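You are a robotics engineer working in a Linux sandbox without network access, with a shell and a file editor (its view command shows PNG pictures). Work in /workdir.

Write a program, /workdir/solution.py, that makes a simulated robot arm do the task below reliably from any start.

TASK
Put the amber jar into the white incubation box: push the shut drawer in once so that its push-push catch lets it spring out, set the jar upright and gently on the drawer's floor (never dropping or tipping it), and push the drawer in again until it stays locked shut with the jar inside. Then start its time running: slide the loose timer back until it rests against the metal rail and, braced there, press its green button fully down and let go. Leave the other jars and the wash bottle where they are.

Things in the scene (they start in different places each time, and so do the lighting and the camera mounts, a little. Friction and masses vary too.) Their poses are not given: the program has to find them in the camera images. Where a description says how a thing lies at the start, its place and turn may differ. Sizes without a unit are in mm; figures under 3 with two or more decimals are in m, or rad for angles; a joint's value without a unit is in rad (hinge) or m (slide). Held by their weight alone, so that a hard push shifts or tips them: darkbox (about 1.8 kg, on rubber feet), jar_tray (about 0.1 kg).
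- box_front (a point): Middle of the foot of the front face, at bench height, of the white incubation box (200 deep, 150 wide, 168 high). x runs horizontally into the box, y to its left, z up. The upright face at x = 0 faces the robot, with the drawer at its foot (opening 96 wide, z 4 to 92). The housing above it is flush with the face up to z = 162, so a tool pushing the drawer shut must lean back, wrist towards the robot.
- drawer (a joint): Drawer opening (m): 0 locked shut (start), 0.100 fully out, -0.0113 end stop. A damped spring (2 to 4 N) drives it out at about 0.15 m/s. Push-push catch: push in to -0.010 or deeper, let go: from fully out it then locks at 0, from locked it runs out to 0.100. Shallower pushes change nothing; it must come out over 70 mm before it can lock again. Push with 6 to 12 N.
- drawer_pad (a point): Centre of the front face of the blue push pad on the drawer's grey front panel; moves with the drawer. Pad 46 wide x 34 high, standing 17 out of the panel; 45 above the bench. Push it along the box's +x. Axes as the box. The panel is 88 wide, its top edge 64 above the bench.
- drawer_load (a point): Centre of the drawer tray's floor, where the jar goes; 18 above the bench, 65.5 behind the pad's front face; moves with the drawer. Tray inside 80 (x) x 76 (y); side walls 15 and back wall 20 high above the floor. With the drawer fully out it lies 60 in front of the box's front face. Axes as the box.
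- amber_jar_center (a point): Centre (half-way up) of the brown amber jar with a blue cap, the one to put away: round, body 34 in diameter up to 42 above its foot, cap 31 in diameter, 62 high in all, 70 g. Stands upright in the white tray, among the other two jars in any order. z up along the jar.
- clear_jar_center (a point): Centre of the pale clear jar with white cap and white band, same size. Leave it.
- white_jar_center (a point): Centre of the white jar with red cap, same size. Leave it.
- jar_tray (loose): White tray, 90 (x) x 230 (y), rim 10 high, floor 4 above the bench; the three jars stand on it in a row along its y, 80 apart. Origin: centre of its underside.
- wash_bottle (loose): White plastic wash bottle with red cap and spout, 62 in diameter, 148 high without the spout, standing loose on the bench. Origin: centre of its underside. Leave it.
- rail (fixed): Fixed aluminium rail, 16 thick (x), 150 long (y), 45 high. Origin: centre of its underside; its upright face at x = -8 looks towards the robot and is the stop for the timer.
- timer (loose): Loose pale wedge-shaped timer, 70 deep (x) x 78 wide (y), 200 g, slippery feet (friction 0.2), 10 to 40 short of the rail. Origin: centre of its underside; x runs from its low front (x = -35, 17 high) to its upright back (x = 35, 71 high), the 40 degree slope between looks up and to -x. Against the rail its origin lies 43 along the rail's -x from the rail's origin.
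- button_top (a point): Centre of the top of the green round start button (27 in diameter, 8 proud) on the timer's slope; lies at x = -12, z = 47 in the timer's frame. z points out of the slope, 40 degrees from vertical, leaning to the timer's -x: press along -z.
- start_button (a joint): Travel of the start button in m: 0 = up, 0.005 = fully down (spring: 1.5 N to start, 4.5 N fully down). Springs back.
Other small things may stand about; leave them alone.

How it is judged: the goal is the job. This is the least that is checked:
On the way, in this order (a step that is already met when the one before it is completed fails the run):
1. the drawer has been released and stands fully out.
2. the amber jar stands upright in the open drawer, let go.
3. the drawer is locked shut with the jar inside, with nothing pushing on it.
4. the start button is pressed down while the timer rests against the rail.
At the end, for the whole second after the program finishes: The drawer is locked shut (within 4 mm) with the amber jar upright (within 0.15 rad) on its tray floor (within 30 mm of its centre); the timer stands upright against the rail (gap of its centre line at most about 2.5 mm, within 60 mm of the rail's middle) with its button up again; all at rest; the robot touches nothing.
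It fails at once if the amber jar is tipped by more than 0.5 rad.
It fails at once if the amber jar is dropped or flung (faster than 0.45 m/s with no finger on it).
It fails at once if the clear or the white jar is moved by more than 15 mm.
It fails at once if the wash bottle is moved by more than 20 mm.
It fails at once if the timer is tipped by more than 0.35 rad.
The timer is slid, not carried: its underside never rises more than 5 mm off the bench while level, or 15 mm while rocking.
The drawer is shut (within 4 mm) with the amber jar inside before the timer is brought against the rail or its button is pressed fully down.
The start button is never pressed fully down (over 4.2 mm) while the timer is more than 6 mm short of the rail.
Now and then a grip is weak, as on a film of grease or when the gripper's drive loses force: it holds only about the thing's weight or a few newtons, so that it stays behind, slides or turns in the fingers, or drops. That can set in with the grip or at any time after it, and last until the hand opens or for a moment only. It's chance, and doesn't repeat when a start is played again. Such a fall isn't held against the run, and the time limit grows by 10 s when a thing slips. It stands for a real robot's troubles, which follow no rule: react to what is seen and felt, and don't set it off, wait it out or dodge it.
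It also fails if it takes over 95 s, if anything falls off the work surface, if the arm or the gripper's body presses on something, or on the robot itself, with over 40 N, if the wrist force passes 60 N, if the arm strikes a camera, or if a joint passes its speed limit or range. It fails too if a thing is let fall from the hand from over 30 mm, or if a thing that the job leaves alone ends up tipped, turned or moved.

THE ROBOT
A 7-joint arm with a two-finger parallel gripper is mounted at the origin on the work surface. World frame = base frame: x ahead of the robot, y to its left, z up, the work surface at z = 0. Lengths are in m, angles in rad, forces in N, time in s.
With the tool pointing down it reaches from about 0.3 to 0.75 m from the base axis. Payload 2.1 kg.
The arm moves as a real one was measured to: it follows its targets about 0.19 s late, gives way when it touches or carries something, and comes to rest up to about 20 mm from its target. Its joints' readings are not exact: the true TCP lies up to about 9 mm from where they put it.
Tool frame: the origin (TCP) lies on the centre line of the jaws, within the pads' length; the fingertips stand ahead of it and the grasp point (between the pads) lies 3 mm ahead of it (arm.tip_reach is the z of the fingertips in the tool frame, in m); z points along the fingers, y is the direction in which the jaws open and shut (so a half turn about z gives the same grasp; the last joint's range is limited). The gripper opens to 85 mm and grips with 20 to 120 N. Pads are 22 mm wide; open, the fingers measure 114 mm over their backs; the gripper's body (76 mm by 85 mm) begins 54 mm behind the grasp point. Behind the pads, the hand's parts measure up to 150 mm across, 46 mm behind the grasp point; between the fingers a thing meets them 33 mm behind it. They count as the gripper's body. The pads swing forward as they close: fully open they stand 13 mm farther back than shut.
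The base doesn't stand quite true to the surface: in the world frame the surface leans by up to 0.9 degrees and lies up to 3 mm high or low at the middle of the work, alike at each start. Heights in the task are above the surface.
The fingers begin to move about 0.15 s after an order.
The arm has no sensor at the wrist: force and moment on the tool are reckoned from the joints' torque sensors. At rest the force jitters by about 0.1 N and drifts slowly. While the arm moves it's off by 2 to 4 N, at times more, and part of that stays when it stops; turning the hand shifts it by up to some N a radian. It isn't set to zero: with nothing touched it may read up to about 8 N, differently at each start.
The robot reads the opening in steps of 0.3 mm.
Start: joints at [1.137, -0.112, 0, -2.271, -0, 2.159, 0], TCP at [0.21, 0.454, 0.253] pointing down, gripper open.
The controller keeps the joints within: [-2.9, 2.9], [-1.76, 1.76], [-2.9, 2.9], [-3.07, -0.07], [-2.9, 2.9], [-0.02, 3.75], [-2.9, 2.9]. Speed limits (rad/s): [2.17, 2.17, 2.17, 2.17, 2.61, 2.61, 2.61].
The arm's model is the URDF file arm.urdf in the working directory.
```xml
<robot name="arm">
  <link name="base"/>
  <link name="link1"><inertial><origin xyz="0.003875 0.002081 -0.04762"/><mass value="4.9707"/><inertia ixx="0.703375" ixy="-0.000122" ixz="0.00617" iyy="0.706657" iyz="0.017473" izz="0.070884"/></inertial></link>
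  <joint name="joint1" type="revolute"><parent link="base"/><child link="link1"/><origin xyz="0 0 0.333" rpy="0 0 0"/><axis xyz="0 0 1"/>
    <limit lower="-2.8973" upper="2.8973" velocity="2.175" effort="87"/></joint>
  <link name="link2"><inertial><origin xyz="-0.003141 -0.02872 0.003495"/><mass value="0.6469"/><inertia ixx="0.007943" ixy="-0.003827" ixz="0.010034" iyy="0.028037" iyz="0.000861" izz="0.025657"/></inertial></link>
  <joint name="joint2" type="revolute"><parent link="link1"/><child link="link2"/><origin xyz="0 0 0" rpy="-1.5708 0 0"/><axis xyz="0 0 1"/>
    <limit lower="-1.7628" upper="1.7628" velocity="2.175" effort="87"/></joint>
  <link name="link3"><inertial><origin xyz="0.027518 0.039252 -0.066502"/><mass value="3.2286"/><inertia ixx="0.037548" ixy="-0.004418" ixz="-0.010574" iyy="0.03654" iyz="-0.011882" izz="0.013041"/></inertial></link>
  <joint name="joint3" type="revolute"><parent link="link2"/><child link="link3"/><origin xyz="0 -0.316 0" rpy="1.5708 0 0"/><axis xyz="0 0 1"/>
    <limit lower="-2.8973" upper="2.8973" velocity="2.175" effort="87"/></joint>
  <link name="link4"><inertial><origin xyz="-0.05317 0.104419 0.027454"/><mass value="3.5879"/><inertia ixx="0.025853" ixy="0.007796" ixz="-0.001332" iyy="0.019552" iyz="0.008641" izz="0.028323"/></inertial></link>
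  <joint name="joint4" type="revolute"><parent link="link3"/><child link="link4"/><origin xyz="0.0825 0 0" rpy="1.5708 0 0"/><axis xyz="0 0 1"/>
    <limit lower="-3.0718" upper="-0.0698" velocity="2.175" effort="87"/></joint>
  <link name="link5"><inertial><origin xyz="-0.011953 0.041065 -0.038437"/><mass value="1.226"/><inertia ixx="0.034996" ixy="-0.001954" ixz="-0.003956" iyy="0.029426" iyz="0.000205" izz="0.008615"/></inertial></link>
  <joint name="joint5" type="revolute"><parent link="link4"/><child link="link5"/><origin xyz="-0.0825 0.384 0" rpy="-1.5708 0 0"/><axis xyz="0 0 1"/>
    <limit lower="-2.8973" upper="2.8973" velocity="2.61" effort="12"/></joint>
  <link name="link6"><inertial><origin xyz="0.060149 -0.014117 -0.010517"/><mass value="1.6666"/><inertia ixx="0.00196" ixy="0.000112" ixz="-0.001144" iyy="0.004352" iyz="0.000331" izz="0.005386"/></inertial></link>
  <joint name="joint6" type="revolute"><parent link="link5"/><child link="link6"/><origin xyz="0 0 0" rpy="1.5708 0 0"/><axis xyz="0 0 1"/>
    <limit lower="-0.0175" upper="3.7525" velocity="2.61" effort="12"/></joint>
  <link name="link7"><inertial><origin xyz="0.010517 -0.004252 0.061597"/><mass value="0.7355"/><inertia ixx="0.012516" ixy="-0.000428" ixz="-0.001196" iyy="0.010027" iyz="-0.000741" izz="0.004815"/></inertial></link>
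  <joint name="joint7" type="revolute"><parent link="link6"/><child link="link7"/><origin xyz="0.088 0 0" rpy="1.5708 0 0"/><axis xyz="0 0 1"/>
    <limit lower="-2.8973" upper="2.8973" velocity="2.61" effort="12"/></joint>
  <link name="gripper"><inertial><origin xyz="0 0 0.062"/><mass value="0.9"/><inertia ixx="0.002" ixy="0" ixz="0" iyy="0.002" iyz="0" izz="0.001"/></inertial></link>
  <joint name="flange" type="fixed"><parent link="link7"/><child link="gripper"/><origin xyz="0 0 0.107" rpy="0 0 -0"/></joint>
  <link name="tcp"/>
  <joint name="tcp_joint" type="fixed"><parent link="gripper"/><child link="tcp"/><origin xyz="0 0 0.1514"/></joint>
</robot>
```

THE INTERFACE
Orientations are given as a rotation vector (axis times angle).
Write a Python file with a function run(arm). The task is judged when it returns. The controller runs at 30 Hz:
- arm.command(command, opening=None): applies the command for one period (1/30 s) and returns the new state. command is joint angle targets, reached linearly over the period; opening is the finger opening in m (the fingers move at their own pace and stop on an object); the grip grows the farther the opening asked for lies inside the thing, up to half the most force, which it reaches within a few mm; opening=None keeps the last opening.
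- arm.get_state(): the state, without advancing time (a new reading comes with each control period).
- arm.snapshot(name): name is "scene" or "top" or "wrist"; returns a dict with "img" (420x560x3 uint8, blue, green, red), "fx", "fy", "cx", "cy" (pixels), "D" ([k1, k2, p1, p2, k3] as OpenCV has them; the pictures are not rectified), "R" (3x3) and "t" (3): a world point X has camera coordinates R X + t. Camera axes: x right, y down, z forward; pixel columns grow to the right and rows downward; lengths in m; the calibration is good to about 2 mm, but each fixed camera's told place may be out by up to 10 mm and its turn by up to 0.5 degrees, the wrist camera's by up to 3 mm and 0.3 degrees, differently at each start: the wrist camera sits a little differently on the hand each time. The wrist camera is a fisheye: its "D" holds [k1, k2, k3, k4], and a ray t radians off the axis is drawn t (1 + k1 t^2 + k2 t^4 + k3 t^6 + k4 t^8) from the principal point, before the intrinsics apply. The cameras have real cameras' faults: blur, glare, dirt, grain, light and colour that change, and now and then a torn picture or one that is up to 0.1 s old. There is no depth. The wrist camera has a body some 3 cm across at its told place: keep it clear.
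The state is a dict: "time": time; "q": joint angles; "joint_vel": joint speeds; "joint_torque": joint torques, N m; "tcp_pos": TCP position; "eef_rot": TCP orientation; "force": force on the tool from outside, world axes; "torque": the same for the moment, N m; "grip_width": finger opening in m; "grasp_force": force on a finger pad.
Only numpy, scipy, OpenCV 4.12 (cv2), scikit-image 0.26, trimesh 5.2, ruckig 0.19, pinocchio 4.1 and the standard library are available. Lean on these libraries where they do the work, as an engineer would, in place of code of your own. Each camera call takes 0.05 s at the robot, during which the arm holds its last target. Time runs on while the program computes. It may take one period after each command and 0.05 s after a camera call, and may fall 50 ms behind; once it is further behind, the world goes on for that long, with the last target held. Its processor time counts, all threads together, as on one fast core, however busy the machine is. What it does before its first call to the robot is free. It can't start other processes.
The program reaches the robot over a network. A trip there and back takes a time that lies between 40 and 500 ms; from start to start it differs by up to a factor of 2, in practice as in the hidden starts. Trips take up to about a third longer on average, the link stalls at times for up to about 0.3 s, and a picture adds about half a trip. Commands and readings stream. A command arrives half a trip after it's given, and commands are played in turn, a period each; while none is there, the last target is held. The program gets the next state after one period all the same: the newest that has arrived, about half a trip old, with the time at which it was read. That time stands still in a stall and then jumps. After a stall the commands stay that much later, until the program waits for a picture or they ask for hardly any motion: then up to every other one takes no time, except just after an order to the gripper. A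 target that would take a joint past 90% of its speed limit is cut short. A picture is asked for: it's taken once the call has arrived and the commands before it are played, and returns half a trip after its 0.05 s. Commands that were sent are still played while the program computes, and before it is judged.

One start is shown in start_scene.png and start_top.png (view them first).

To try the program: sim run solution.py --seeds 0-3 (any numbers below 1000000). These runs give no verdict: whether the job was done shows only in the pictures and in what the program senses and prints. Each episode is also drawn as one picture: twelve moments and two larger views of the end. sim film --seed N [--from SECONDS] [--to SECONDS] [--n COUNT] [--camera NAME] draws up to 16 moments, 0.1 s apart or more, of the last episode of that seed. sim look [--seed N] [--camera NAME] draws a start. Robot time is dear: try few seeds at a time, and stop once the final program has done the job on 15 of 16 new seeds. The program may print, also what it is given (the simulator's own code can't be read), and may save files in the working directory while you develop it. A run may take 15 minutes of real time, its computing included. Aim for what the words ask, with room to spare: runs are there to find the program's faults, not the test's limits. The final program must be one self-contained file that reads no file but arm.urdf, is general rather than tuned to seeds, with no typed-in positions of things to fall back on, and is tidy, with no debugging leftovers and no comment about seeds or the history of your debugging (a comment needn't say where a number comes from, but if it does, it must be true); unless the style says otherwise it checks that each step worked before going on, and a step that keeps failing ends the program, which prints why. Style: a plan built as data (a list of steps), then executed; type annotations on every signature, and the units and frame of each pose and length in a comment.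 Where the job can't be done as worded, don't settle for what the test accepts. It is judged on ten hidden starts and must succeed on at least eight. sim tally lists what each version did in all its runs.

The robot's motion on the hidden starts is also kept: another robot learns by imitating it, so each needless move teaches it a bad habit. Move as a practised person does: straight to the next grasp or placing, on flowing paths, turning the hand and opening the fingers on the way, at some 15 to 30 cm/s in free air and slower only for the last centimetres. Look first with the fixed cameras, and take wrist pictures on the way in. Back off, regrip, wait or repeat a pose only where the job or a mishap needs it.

View /workdir/start_scene.png

View /workdir/start_top.png

```bash
cd /workdir; ls -la; sim --help; sim run --help; sim look --help; sim film --help; nproc; free -g; python3 --version
```

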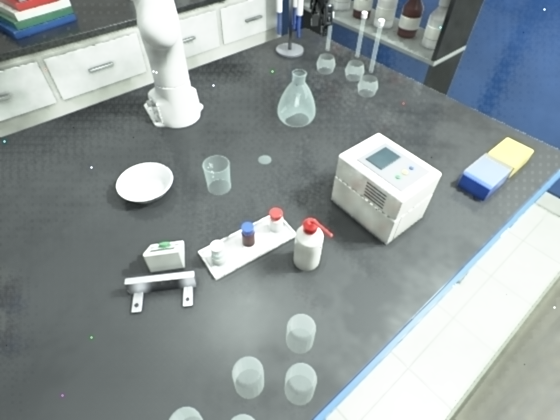

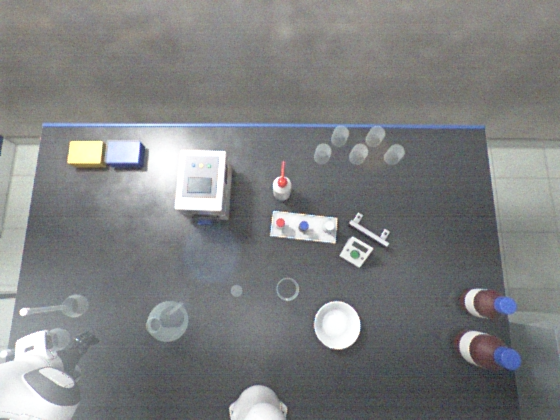

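```text
total 636
drwxr-xr-x  3 agent agent   4096 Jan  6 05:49 .
drwxr-xr-x 23 root  root    4096 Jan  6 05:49 ..
-rw-r--r--  1 agent agent   3563 Jan  1  1970 arm.urdf
drwxr-xr-x  2 agent agent   4096 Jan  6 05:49 pics
-rw-r--r--  1 agent agent 255415 Jan  1  1970 start_scene.png
-rw-r--r--  1 agent agent 373970 Jan  1  1970 start_top.png
usage: sim [-h] {run,look,film,tally} ...

positional arguments:
  {run,look,film,tally}

options:
  -h, --help            show this help message and exit
usage: sim run [-h] [--seeds SEEDS] [--film] program

positional arguments:
  program

options:
  -h, --help     show this help message and exit
  --seeds SEEDS
  --film
usage: sim look [-h] [--seed SEED] [--camera CAMERA]

options:
  -h, --help       show this help message and exit
  --seed SEED
  --camera CAMERA
usage: sim film [-h] [--seed SEED] [--from START] [--to STOP] [--n N]
                [--camera CAMERA]

options:
  -h, --help       show this help message and exit
  --seed SEED
  --from START
  --to STOP
  --n N
  --camera CAMERA
4
               total        used        free      shared  buff/cache   available
Mem:               7           0           6           0           0           7
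Swap:              0           0           0
Python 3.13.15
```

```bash
cd /workdir; python3 -c "
import cv2
for i in range(1,6): print(cv2.imread(f'pics/look_{i}.png').shape)"
```

View /workdir/pics/look_1.png

View /workdir/pics/look_2.png

View /workdir/pics/look_4.png

```text
(420, 560, 3)
(420, 560, 3)
(420, 560, 3)
(420, 560, 3)
(420, 560, 3)
```

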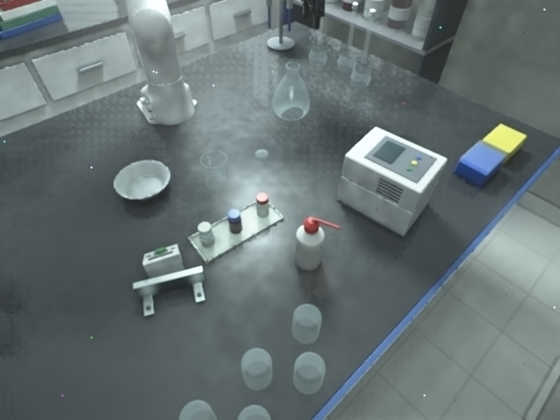

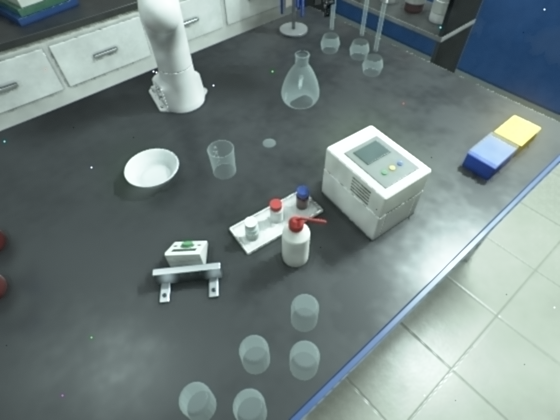

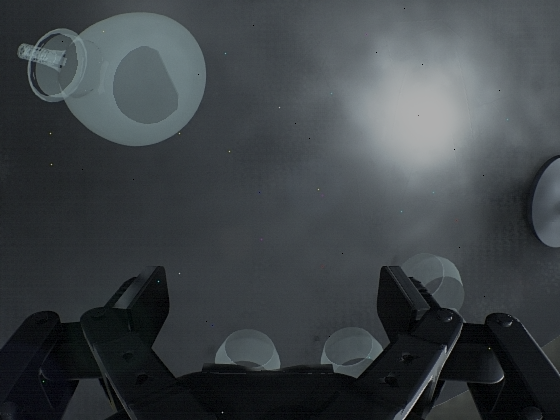

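```bash
cd /workdir; mkdir -p dev data; cat > dev/probe0.py <<'E'
import pickle, time, os, numpy as np
def run(arm):
    d={n:arm.snapshot(n) for n in ("scene","top","wrist")}
    d['state']=arm.get_state()
    print(arm.tip_reach, [a for a in dir(arm) if not a.startswith('_')])
    print(d['state'])
    for n in ("scene","top","wrist"):
        s=d[n]; R=np.array(s['R']);t=np.array(s['t'])
        print(n,{k:v for k,v in s.items() if k not in('img',)}, -R.T@t)
    k=len(os.listdir('/workdir/data'))
    pickle.dump(d,open(f'/workdir/data/p0_{time.time_ns()}.pkl','wb'))
E
time sim run dev/probe0.py --seeds 0-1; ls data pics
```

```bash
cd /workdir; mkdir -p looks; for s in $(seq 0 11); do for c in top scene; do p=$(sim look --seed $s --camera $c | awk '{print $2}'); mv $p looks/${c}_$s.png; done; done; python3 -c "
import cv2,numpy as np
ims=[cv2.resize(cv2.imread(f'looks/top_{i}.png')[100:380,120:460],None,fx=1.5,fy=1.5,interpolation=cv2.INTER_CUBIC) for i in range(12)]
cv2.imwrite('looks/m.png',np.vstack([np.hstack(ims[i*4:i*4+4]) for i in range(3)]))"
```

View /workdir/looks/m.png

```text
seed 0: ran (2.03 s)
  peaks (forces smoothed over 0.04 s; joint_speed as a share of its limit): {'wrist_N': 0.05, 'joint_speed': 0.0}
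  printed:
    0.022 ['IKError', 'command', 'get_state', 'snapshot', 'tip_reach']
    {'time': 0.6667, 'q': array([ 1.13701856e+00, -1.07519739e-01,  2.13092900e-05, -2.27002095e+00,
            1.10419765e-05,  2.15923309e+00,  1.25383790e-05]), 'joint_vel': array([ 0.00131822,  0.00154907,  0.00223712,  0.00079031,  0.00067874,
           -0.00146081, -0.0030477 ]), 'joint_torque': array([  0.3769292 , -28.22257128,   0.22133183,  23.33758938,
             0.8137603 ,   2.25149091,  -0.21568643]), 'tcp_pos': array([0.21014013, 0.45369821, 0.25163022]), 'eef_rot': array([ 2.64595171,  1.69041691, -0.00432942]), 'force': array([ 1.75815878,  1.65917653, -3.49377696]), 'torque': array([ 0.17836258, -0.43743519, -0.12697479]), 'grasp_force': 0.0, 'grip_width': 0.08554199999999999}
    scene {'fx': 370.055, 'fy': 370.055, 'cx': 279.5, 'cy': 209.5, 'D': array([-0.05,  0.06,  0.  ,  0.  ,  0.  ]), 'R': array([[ 0.65694532,  0.7539349 , -0.00224016],
           [ 0.58294709, -0.50983393, -0.63264686],
           [-0.47811665,  0.41430851, -0.77443717]]), 't': array([-0.34728262, -0.35786909,  1.29273853])} [ 1.05484426 -0.45621789  0.77396204]
    top {'fx': 344.3475, 'fy': 343.9275, 'cx': 276.805, 'cy': 211.69625, 'D': array([-0.05248,  0.06424,  0.00052,  0.00041, -0.0226 ]), 'R': array([[-0.02910846, -0.99957265, -0.00268566],
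           [-0.98111599,  0.02908476, -0.19122107],
           [ 0.19121746, -0.00293121, -0.98154332]]), 't': array([-0.06848775,  0.62912853,  1.07992468])} [ 0.40875403 -0.08359105  1.18011155]
    wrist {'fx': 366.8875, 'fy': 366.625, 'cx': 279.5, 'cy': 209.5, 'D': array([-0.012,  0.   ,  0.   ,  0.   ]), 'R': array([[-0.90693853,  0.4212596 , -0.00168878],
           [ 0.40665252,  0.87652319,  0.25756715],
           [ 0.10998289,  0.23291083, -0.96625893]]), 't': array([-4.86565897e-04, -5.16622970e-01,  2.47071158e-01])} [0.18247115 0.39549143 0.371799  ]
seed 1: ran (2.13 s)
  peaks (forces smoothed over 0.04 s; joint_speed as a share of its limit): {'wrist_N': 0.05, 'joint_speed': 0.0}
  printed:
    0.022 ['IKError', 'command', 'get_state', 'snapshot', 'tip_reach']
    {'time': 0.7583, 'q': array([ 1.13700326e+00, -1.07526683e-01, -7.54872898e-06, -2.26999169e+00,
            1.34459846e-05,  2.15926123e+00,  3.42394146e-06]), 'joint_vel': array([0.00130495, 0.00077056, 0.00034724, 0.00331483, 0.00081159,
           0.00061759, 0.00186432]), 'joint_torque': array([  0.49721444, -27.14738622,   0.35821693,  24.01368378,
             0.53758795,   3.08541442,  -0.25014909]), 'tcp_pos': array([0.21016776, 0.4537071 , 0.25164937]), 'eef_rot': array([ 2.64601527,  1.69039008, -0.00424873]), 'force': array([-0.26608269, -3.01507336, -1.05595277]), 'torque': array([-0.14080364,  0.05649447, -0.15470152]), 'grasp_force': 0.0, 'grip_width': 0.08554199999999999}
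    scene {'fx': 370.055, 'fy': 370.055, 'cx': 279.5, 'cy': 209.5, 'D': array([-0.05,  0.06,  0.  ,  0.  ,  0.  ]), 'R': array([[ 0.67827009,  0.73480426,  0.00351907],
           [ 0.55182685, -0.50619649, -0.66276107],
           [-0.48521832,  0.45147292, -0.74882266]]), 't': array([-0.37078454, -0.34062202,  1.27688294])} [ 1.05902343 -0.47644569  0.73171269]
    top {'fx': 344.3475, 'fy': 343.9275, 'cx': 276.805, 'cy': 211.69625, 'D': array([-0.05248,  0.06424,  0.00052,  0.00041, -0.0226 ]), 'R': array([[-0.04080489, -0.99909354, -0.01212673],
           [-0.97904657,  0.04240363, -0.19917265],
           [ 0.19950632,  0.00374542, -0.97988938]]), 't': array([-0.04115223,  0.62002801,  1.0972556 ])} [ 0.38644766 -0.07151605  1.19818269]
    wrist {'fx': 366.8875, 'fy': 366.625, 'cx': 279.5, 'cy': 209.5, 'D': array([-0.012,  0.   ,  0.   ,  0.   ]), 'R': array([[-0.90693864,  0.42125936, -0.00168882],
           [ 0.40665227,  0.8765233 ,  0.25756716],
           [ 0.10998287,  0.23291084, -0.96625892]]), 't': array([-4.84479856e-04, -5.16622999e-01,  2.47072147e-01])} [0.18247282 0.3954904  0.37179996]
2 run
data:
p0_1799214736942220959.pkl
p0_1799214737303940240.pkl

pics:
look_1.png
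look_2.png
look_3.png
look_4.png
look_5.png

real	0m6.212s
user	0m0.028s
sys	0m0.012s
```

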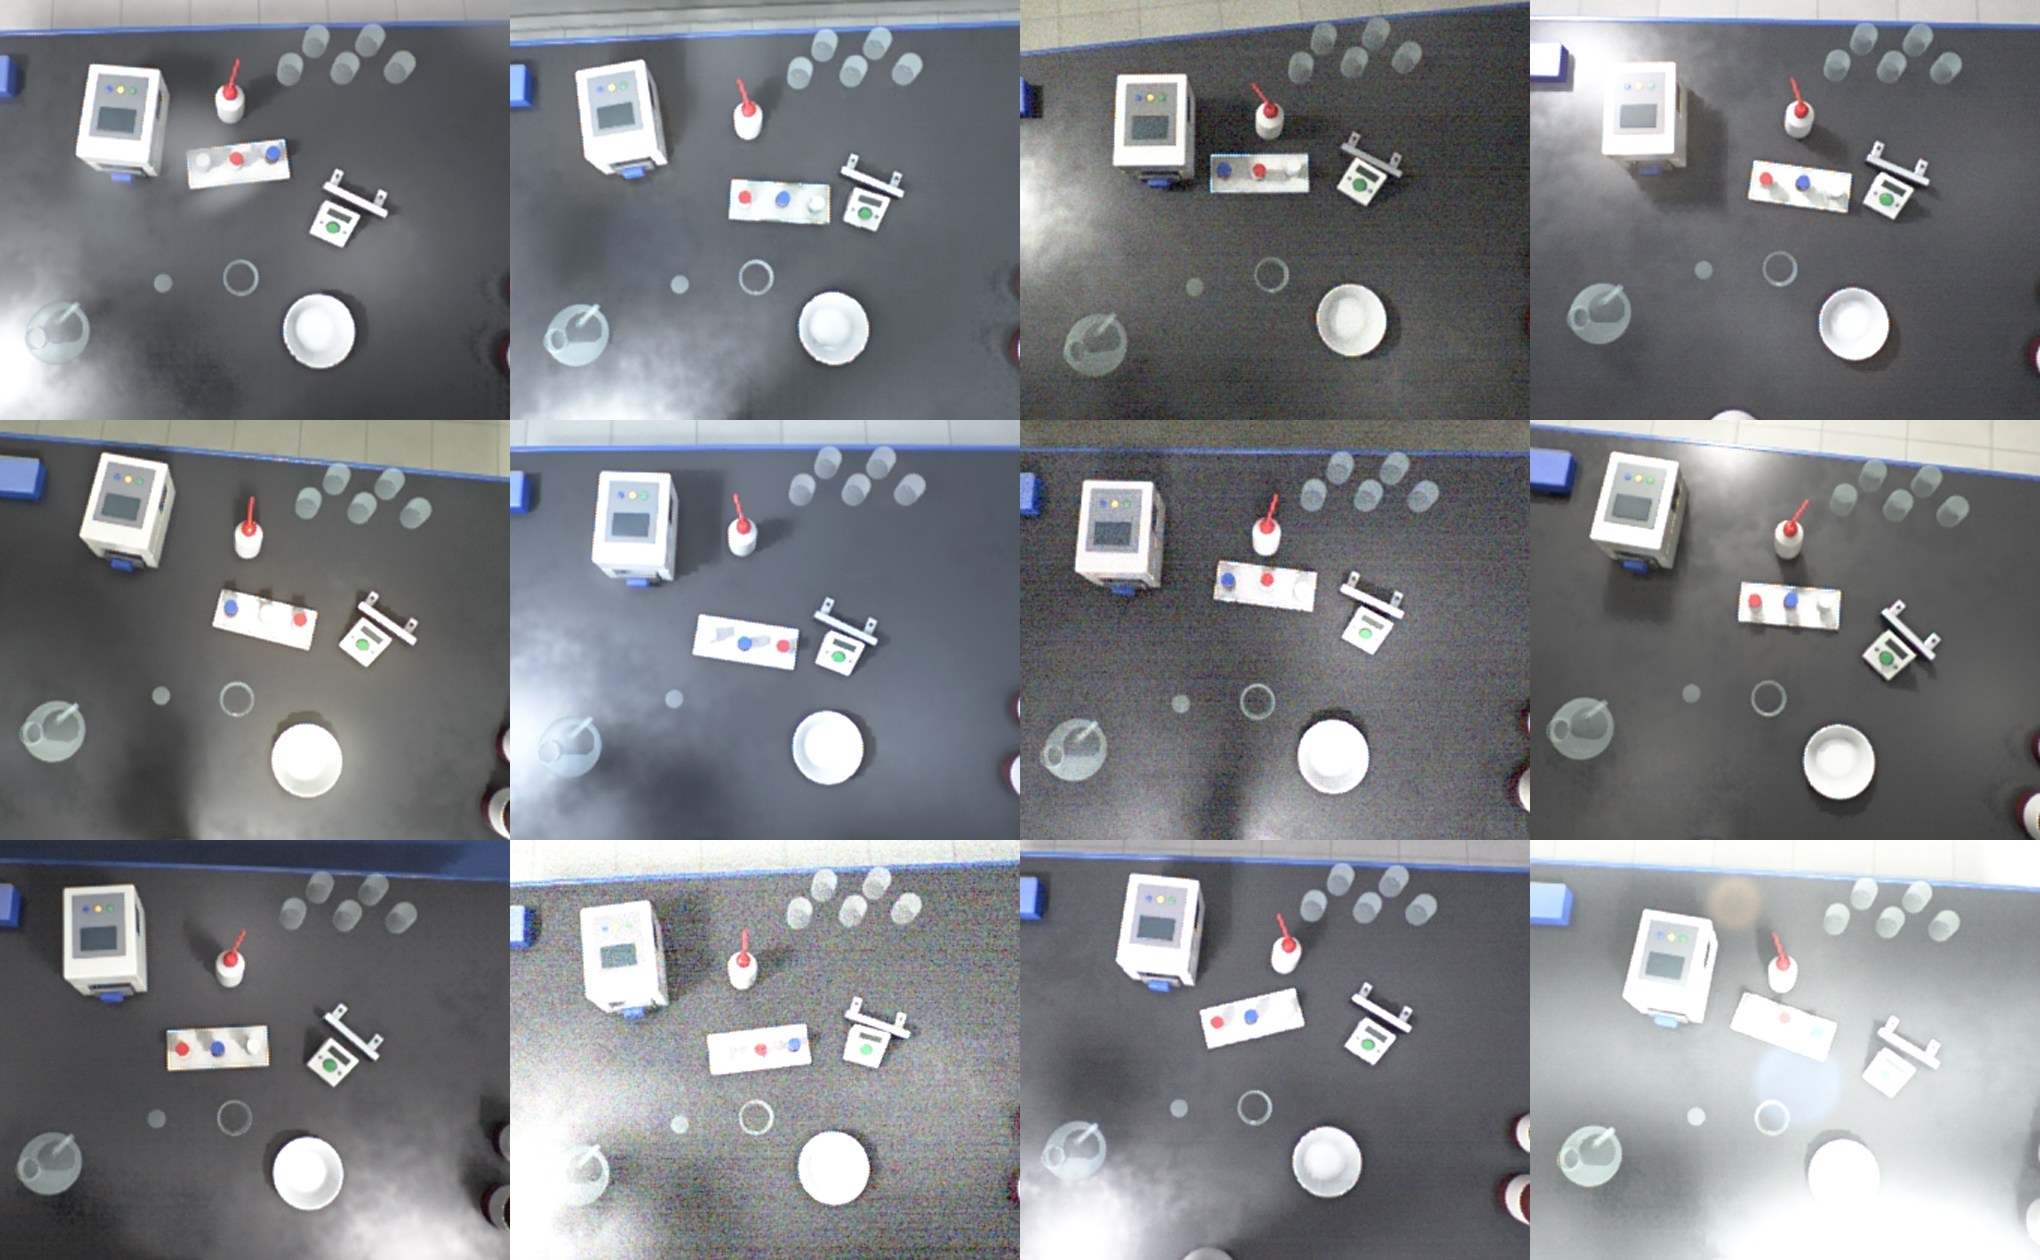

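```bash
cd /workdir; python3 -c "
import cv2,numpy as np
ims=[cv2.resize(cv2.imread(f'looks/scene_{i}.png')[80:360,110:450],None,fx=1.5,fy=1.5,interpolation=cv2.INTER_CUBIC) for i in range(12)]
cv2.imwrite('looks/m.png',np.vstack([np.hstack(ims[i*4:i*4+4]) for i in range(3)]))
a=cv2.resize(cv2.imread('looks/top_8.png')[115:280,150:390],None,fx=6,fy=6,interpolation=cv2.INTER_CUBIC)
cv2.imwrite('looks/z.png',a)"
```

View /workdir/looks/m.png

View /workdir/looks/z.png

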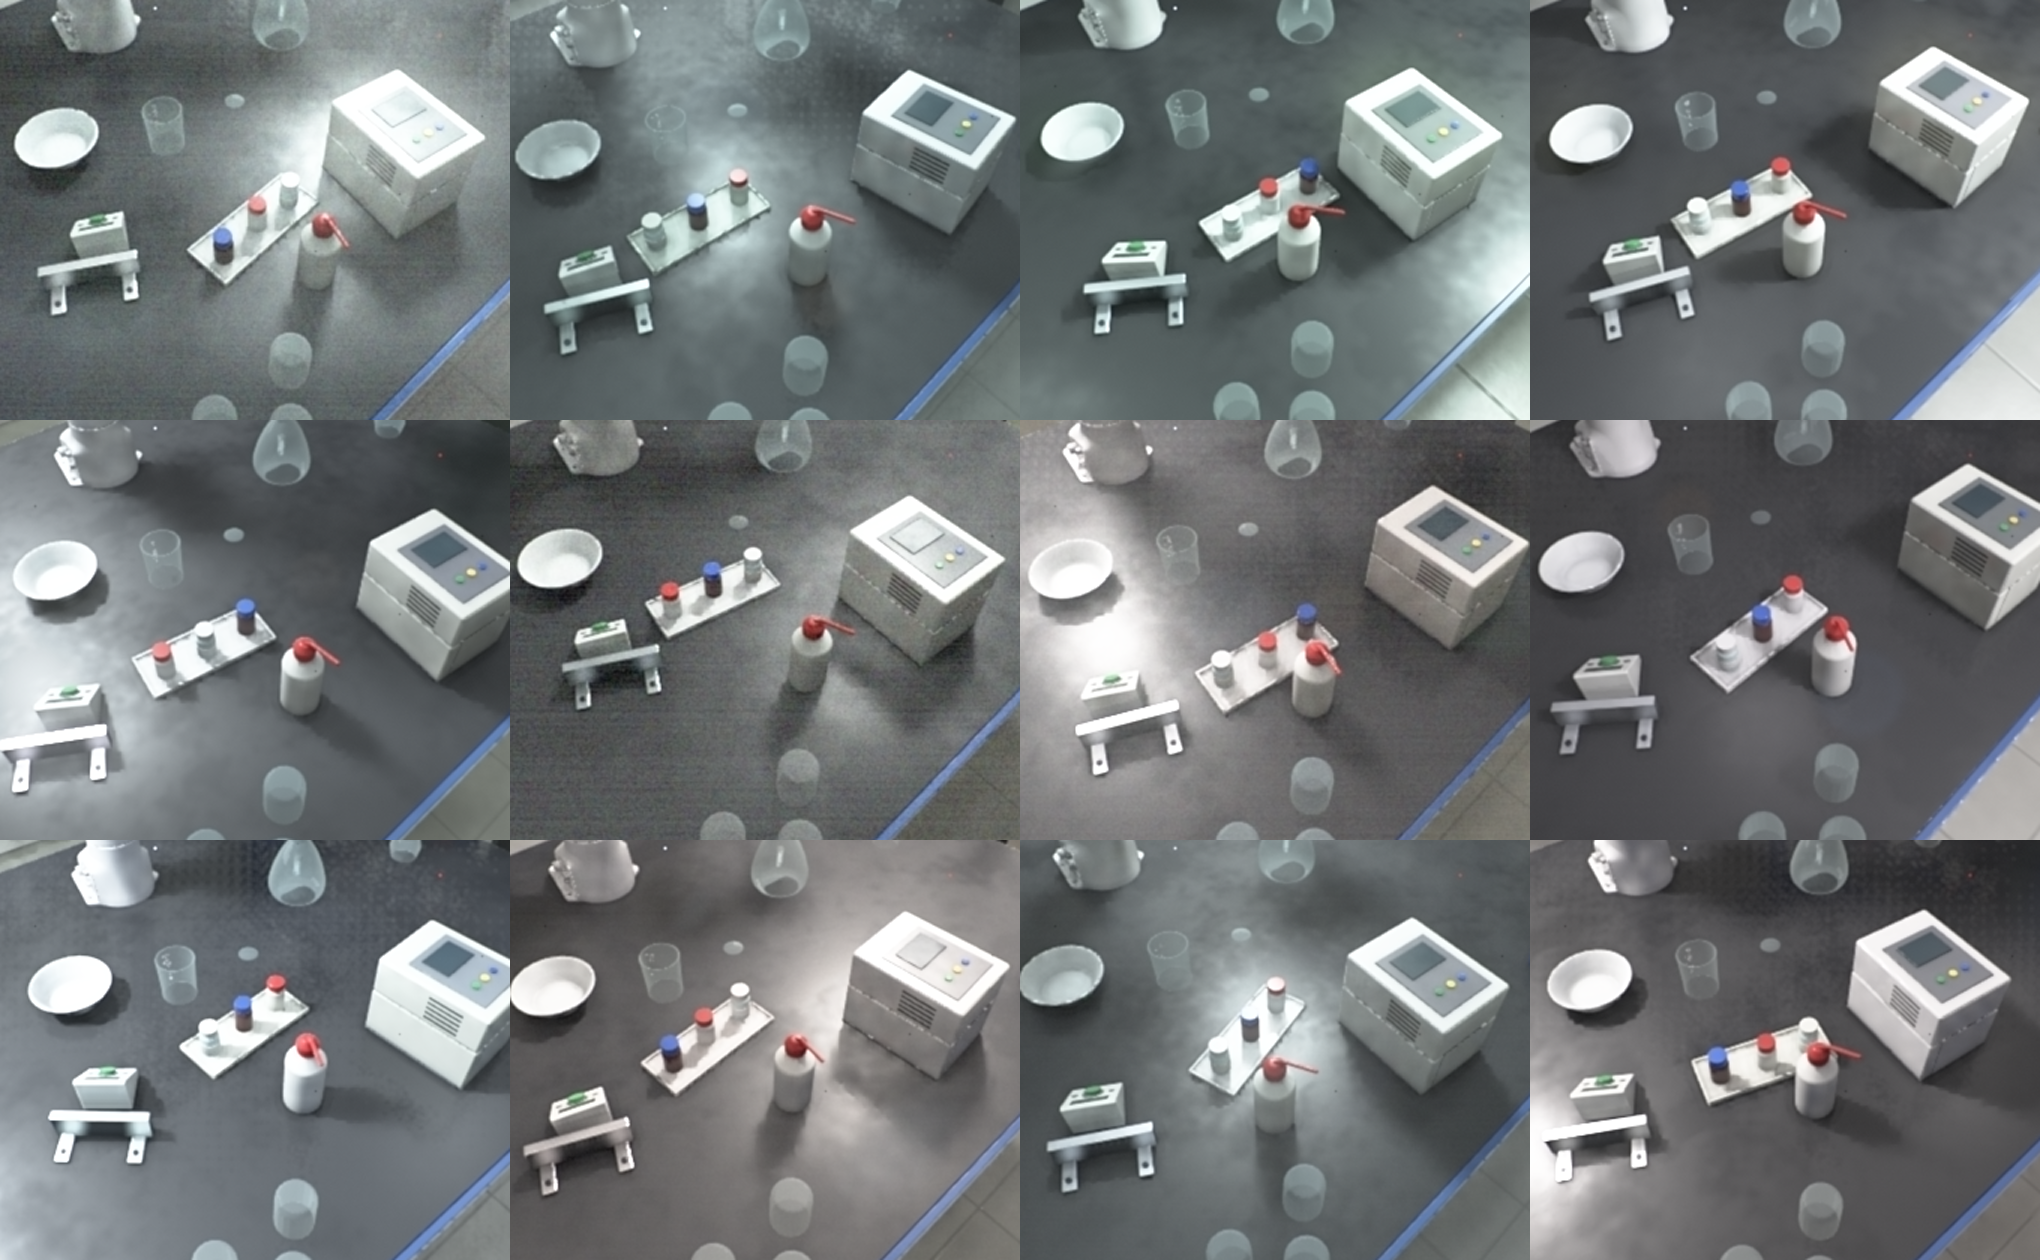

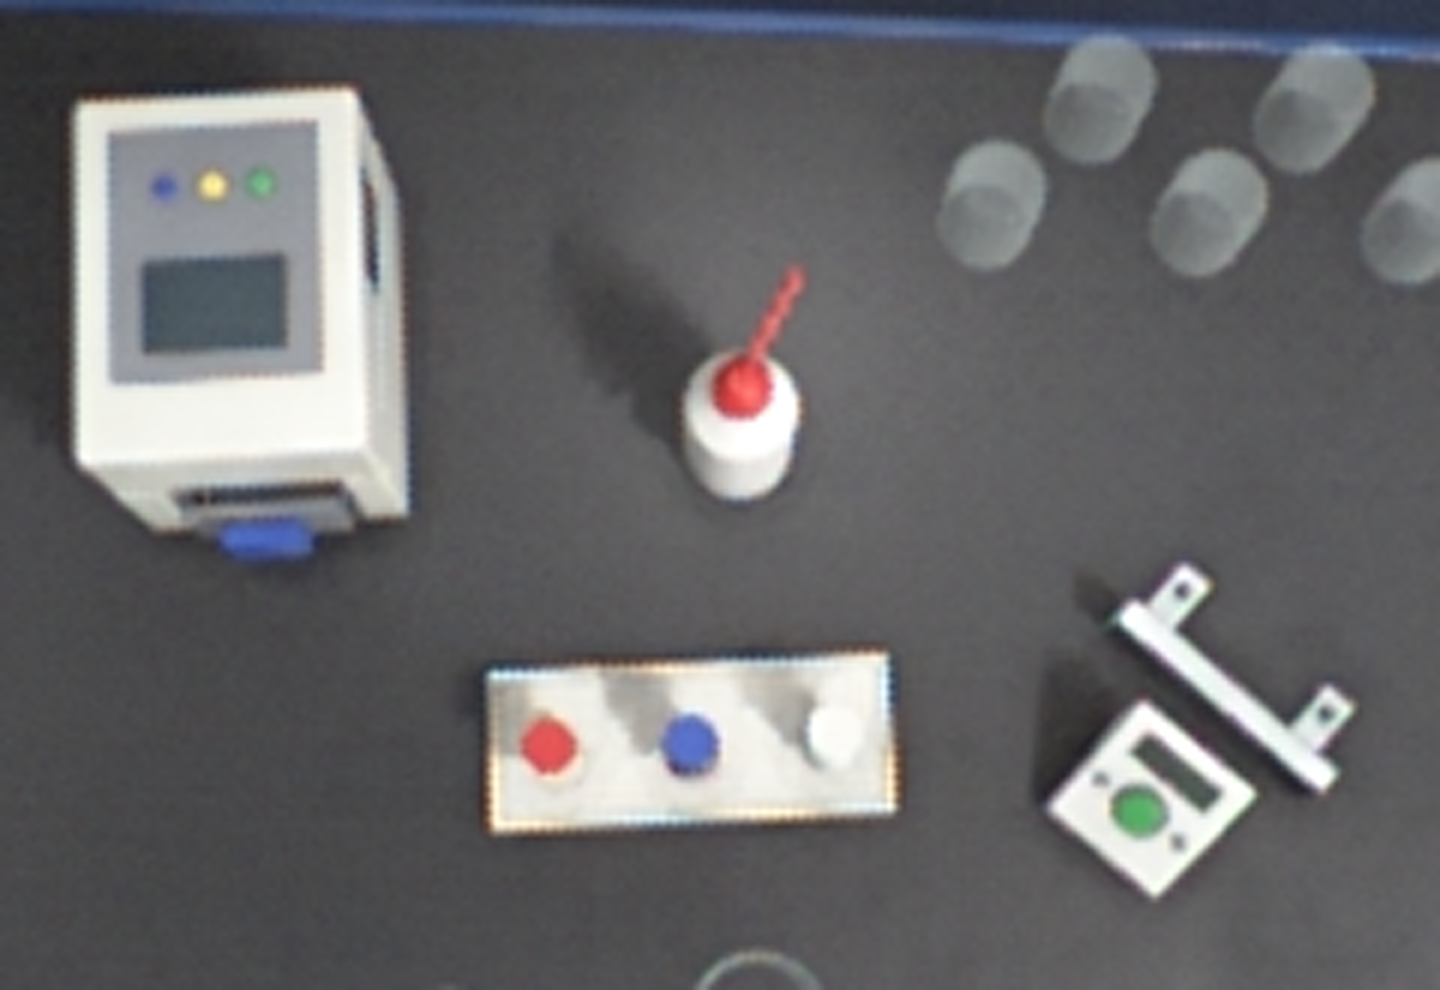

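```bash
cd /workdir; rm data/*; cat > dev/probe0.py <<'E'
import pickle, time, os, numpy as np
def run(arm):
    d={n:arm.snapshot(n) for n in ("top","scene")}
    f=f'/workdir/data/p0_{time.time_ns()}.pkl'
    pickle.dump(d,open(f,'wb')); print("FILE",f, arm.get_state()['time'])
E
cat > dev/rename.py <<'E'
import sys,re,os
seed=None
for l in sys.stdin:
    m=re.match(r'seed (\d+)',l)
    if m: seed=m.group(1)
    m=re.search(r'FILE (\S+)',l)
    if m and os.path.exists(m.group(1)): os.rename(m.group(1),f'/workdir/data/{sys.argv[1]}_{seed}.pkl')
    print(l,end='')
E
sim run dev/probe0.py --seeds 0-23 | python3 dev/rename.py still | grep FILE | awk '{print $3}' | tr '\n' ' '; ls data | wc -l
```

```text
0.4083 0.4583 0.4667 0.4083 0.4167 0.525 0.4917 0.3833 0.5583 0.4167 0.3667 0.575 0.4083 0.5 0.5083 0.4667 0.5083 0.525 0.4167 0.6167 0.5083 0.425 0.5 0.375 24
```

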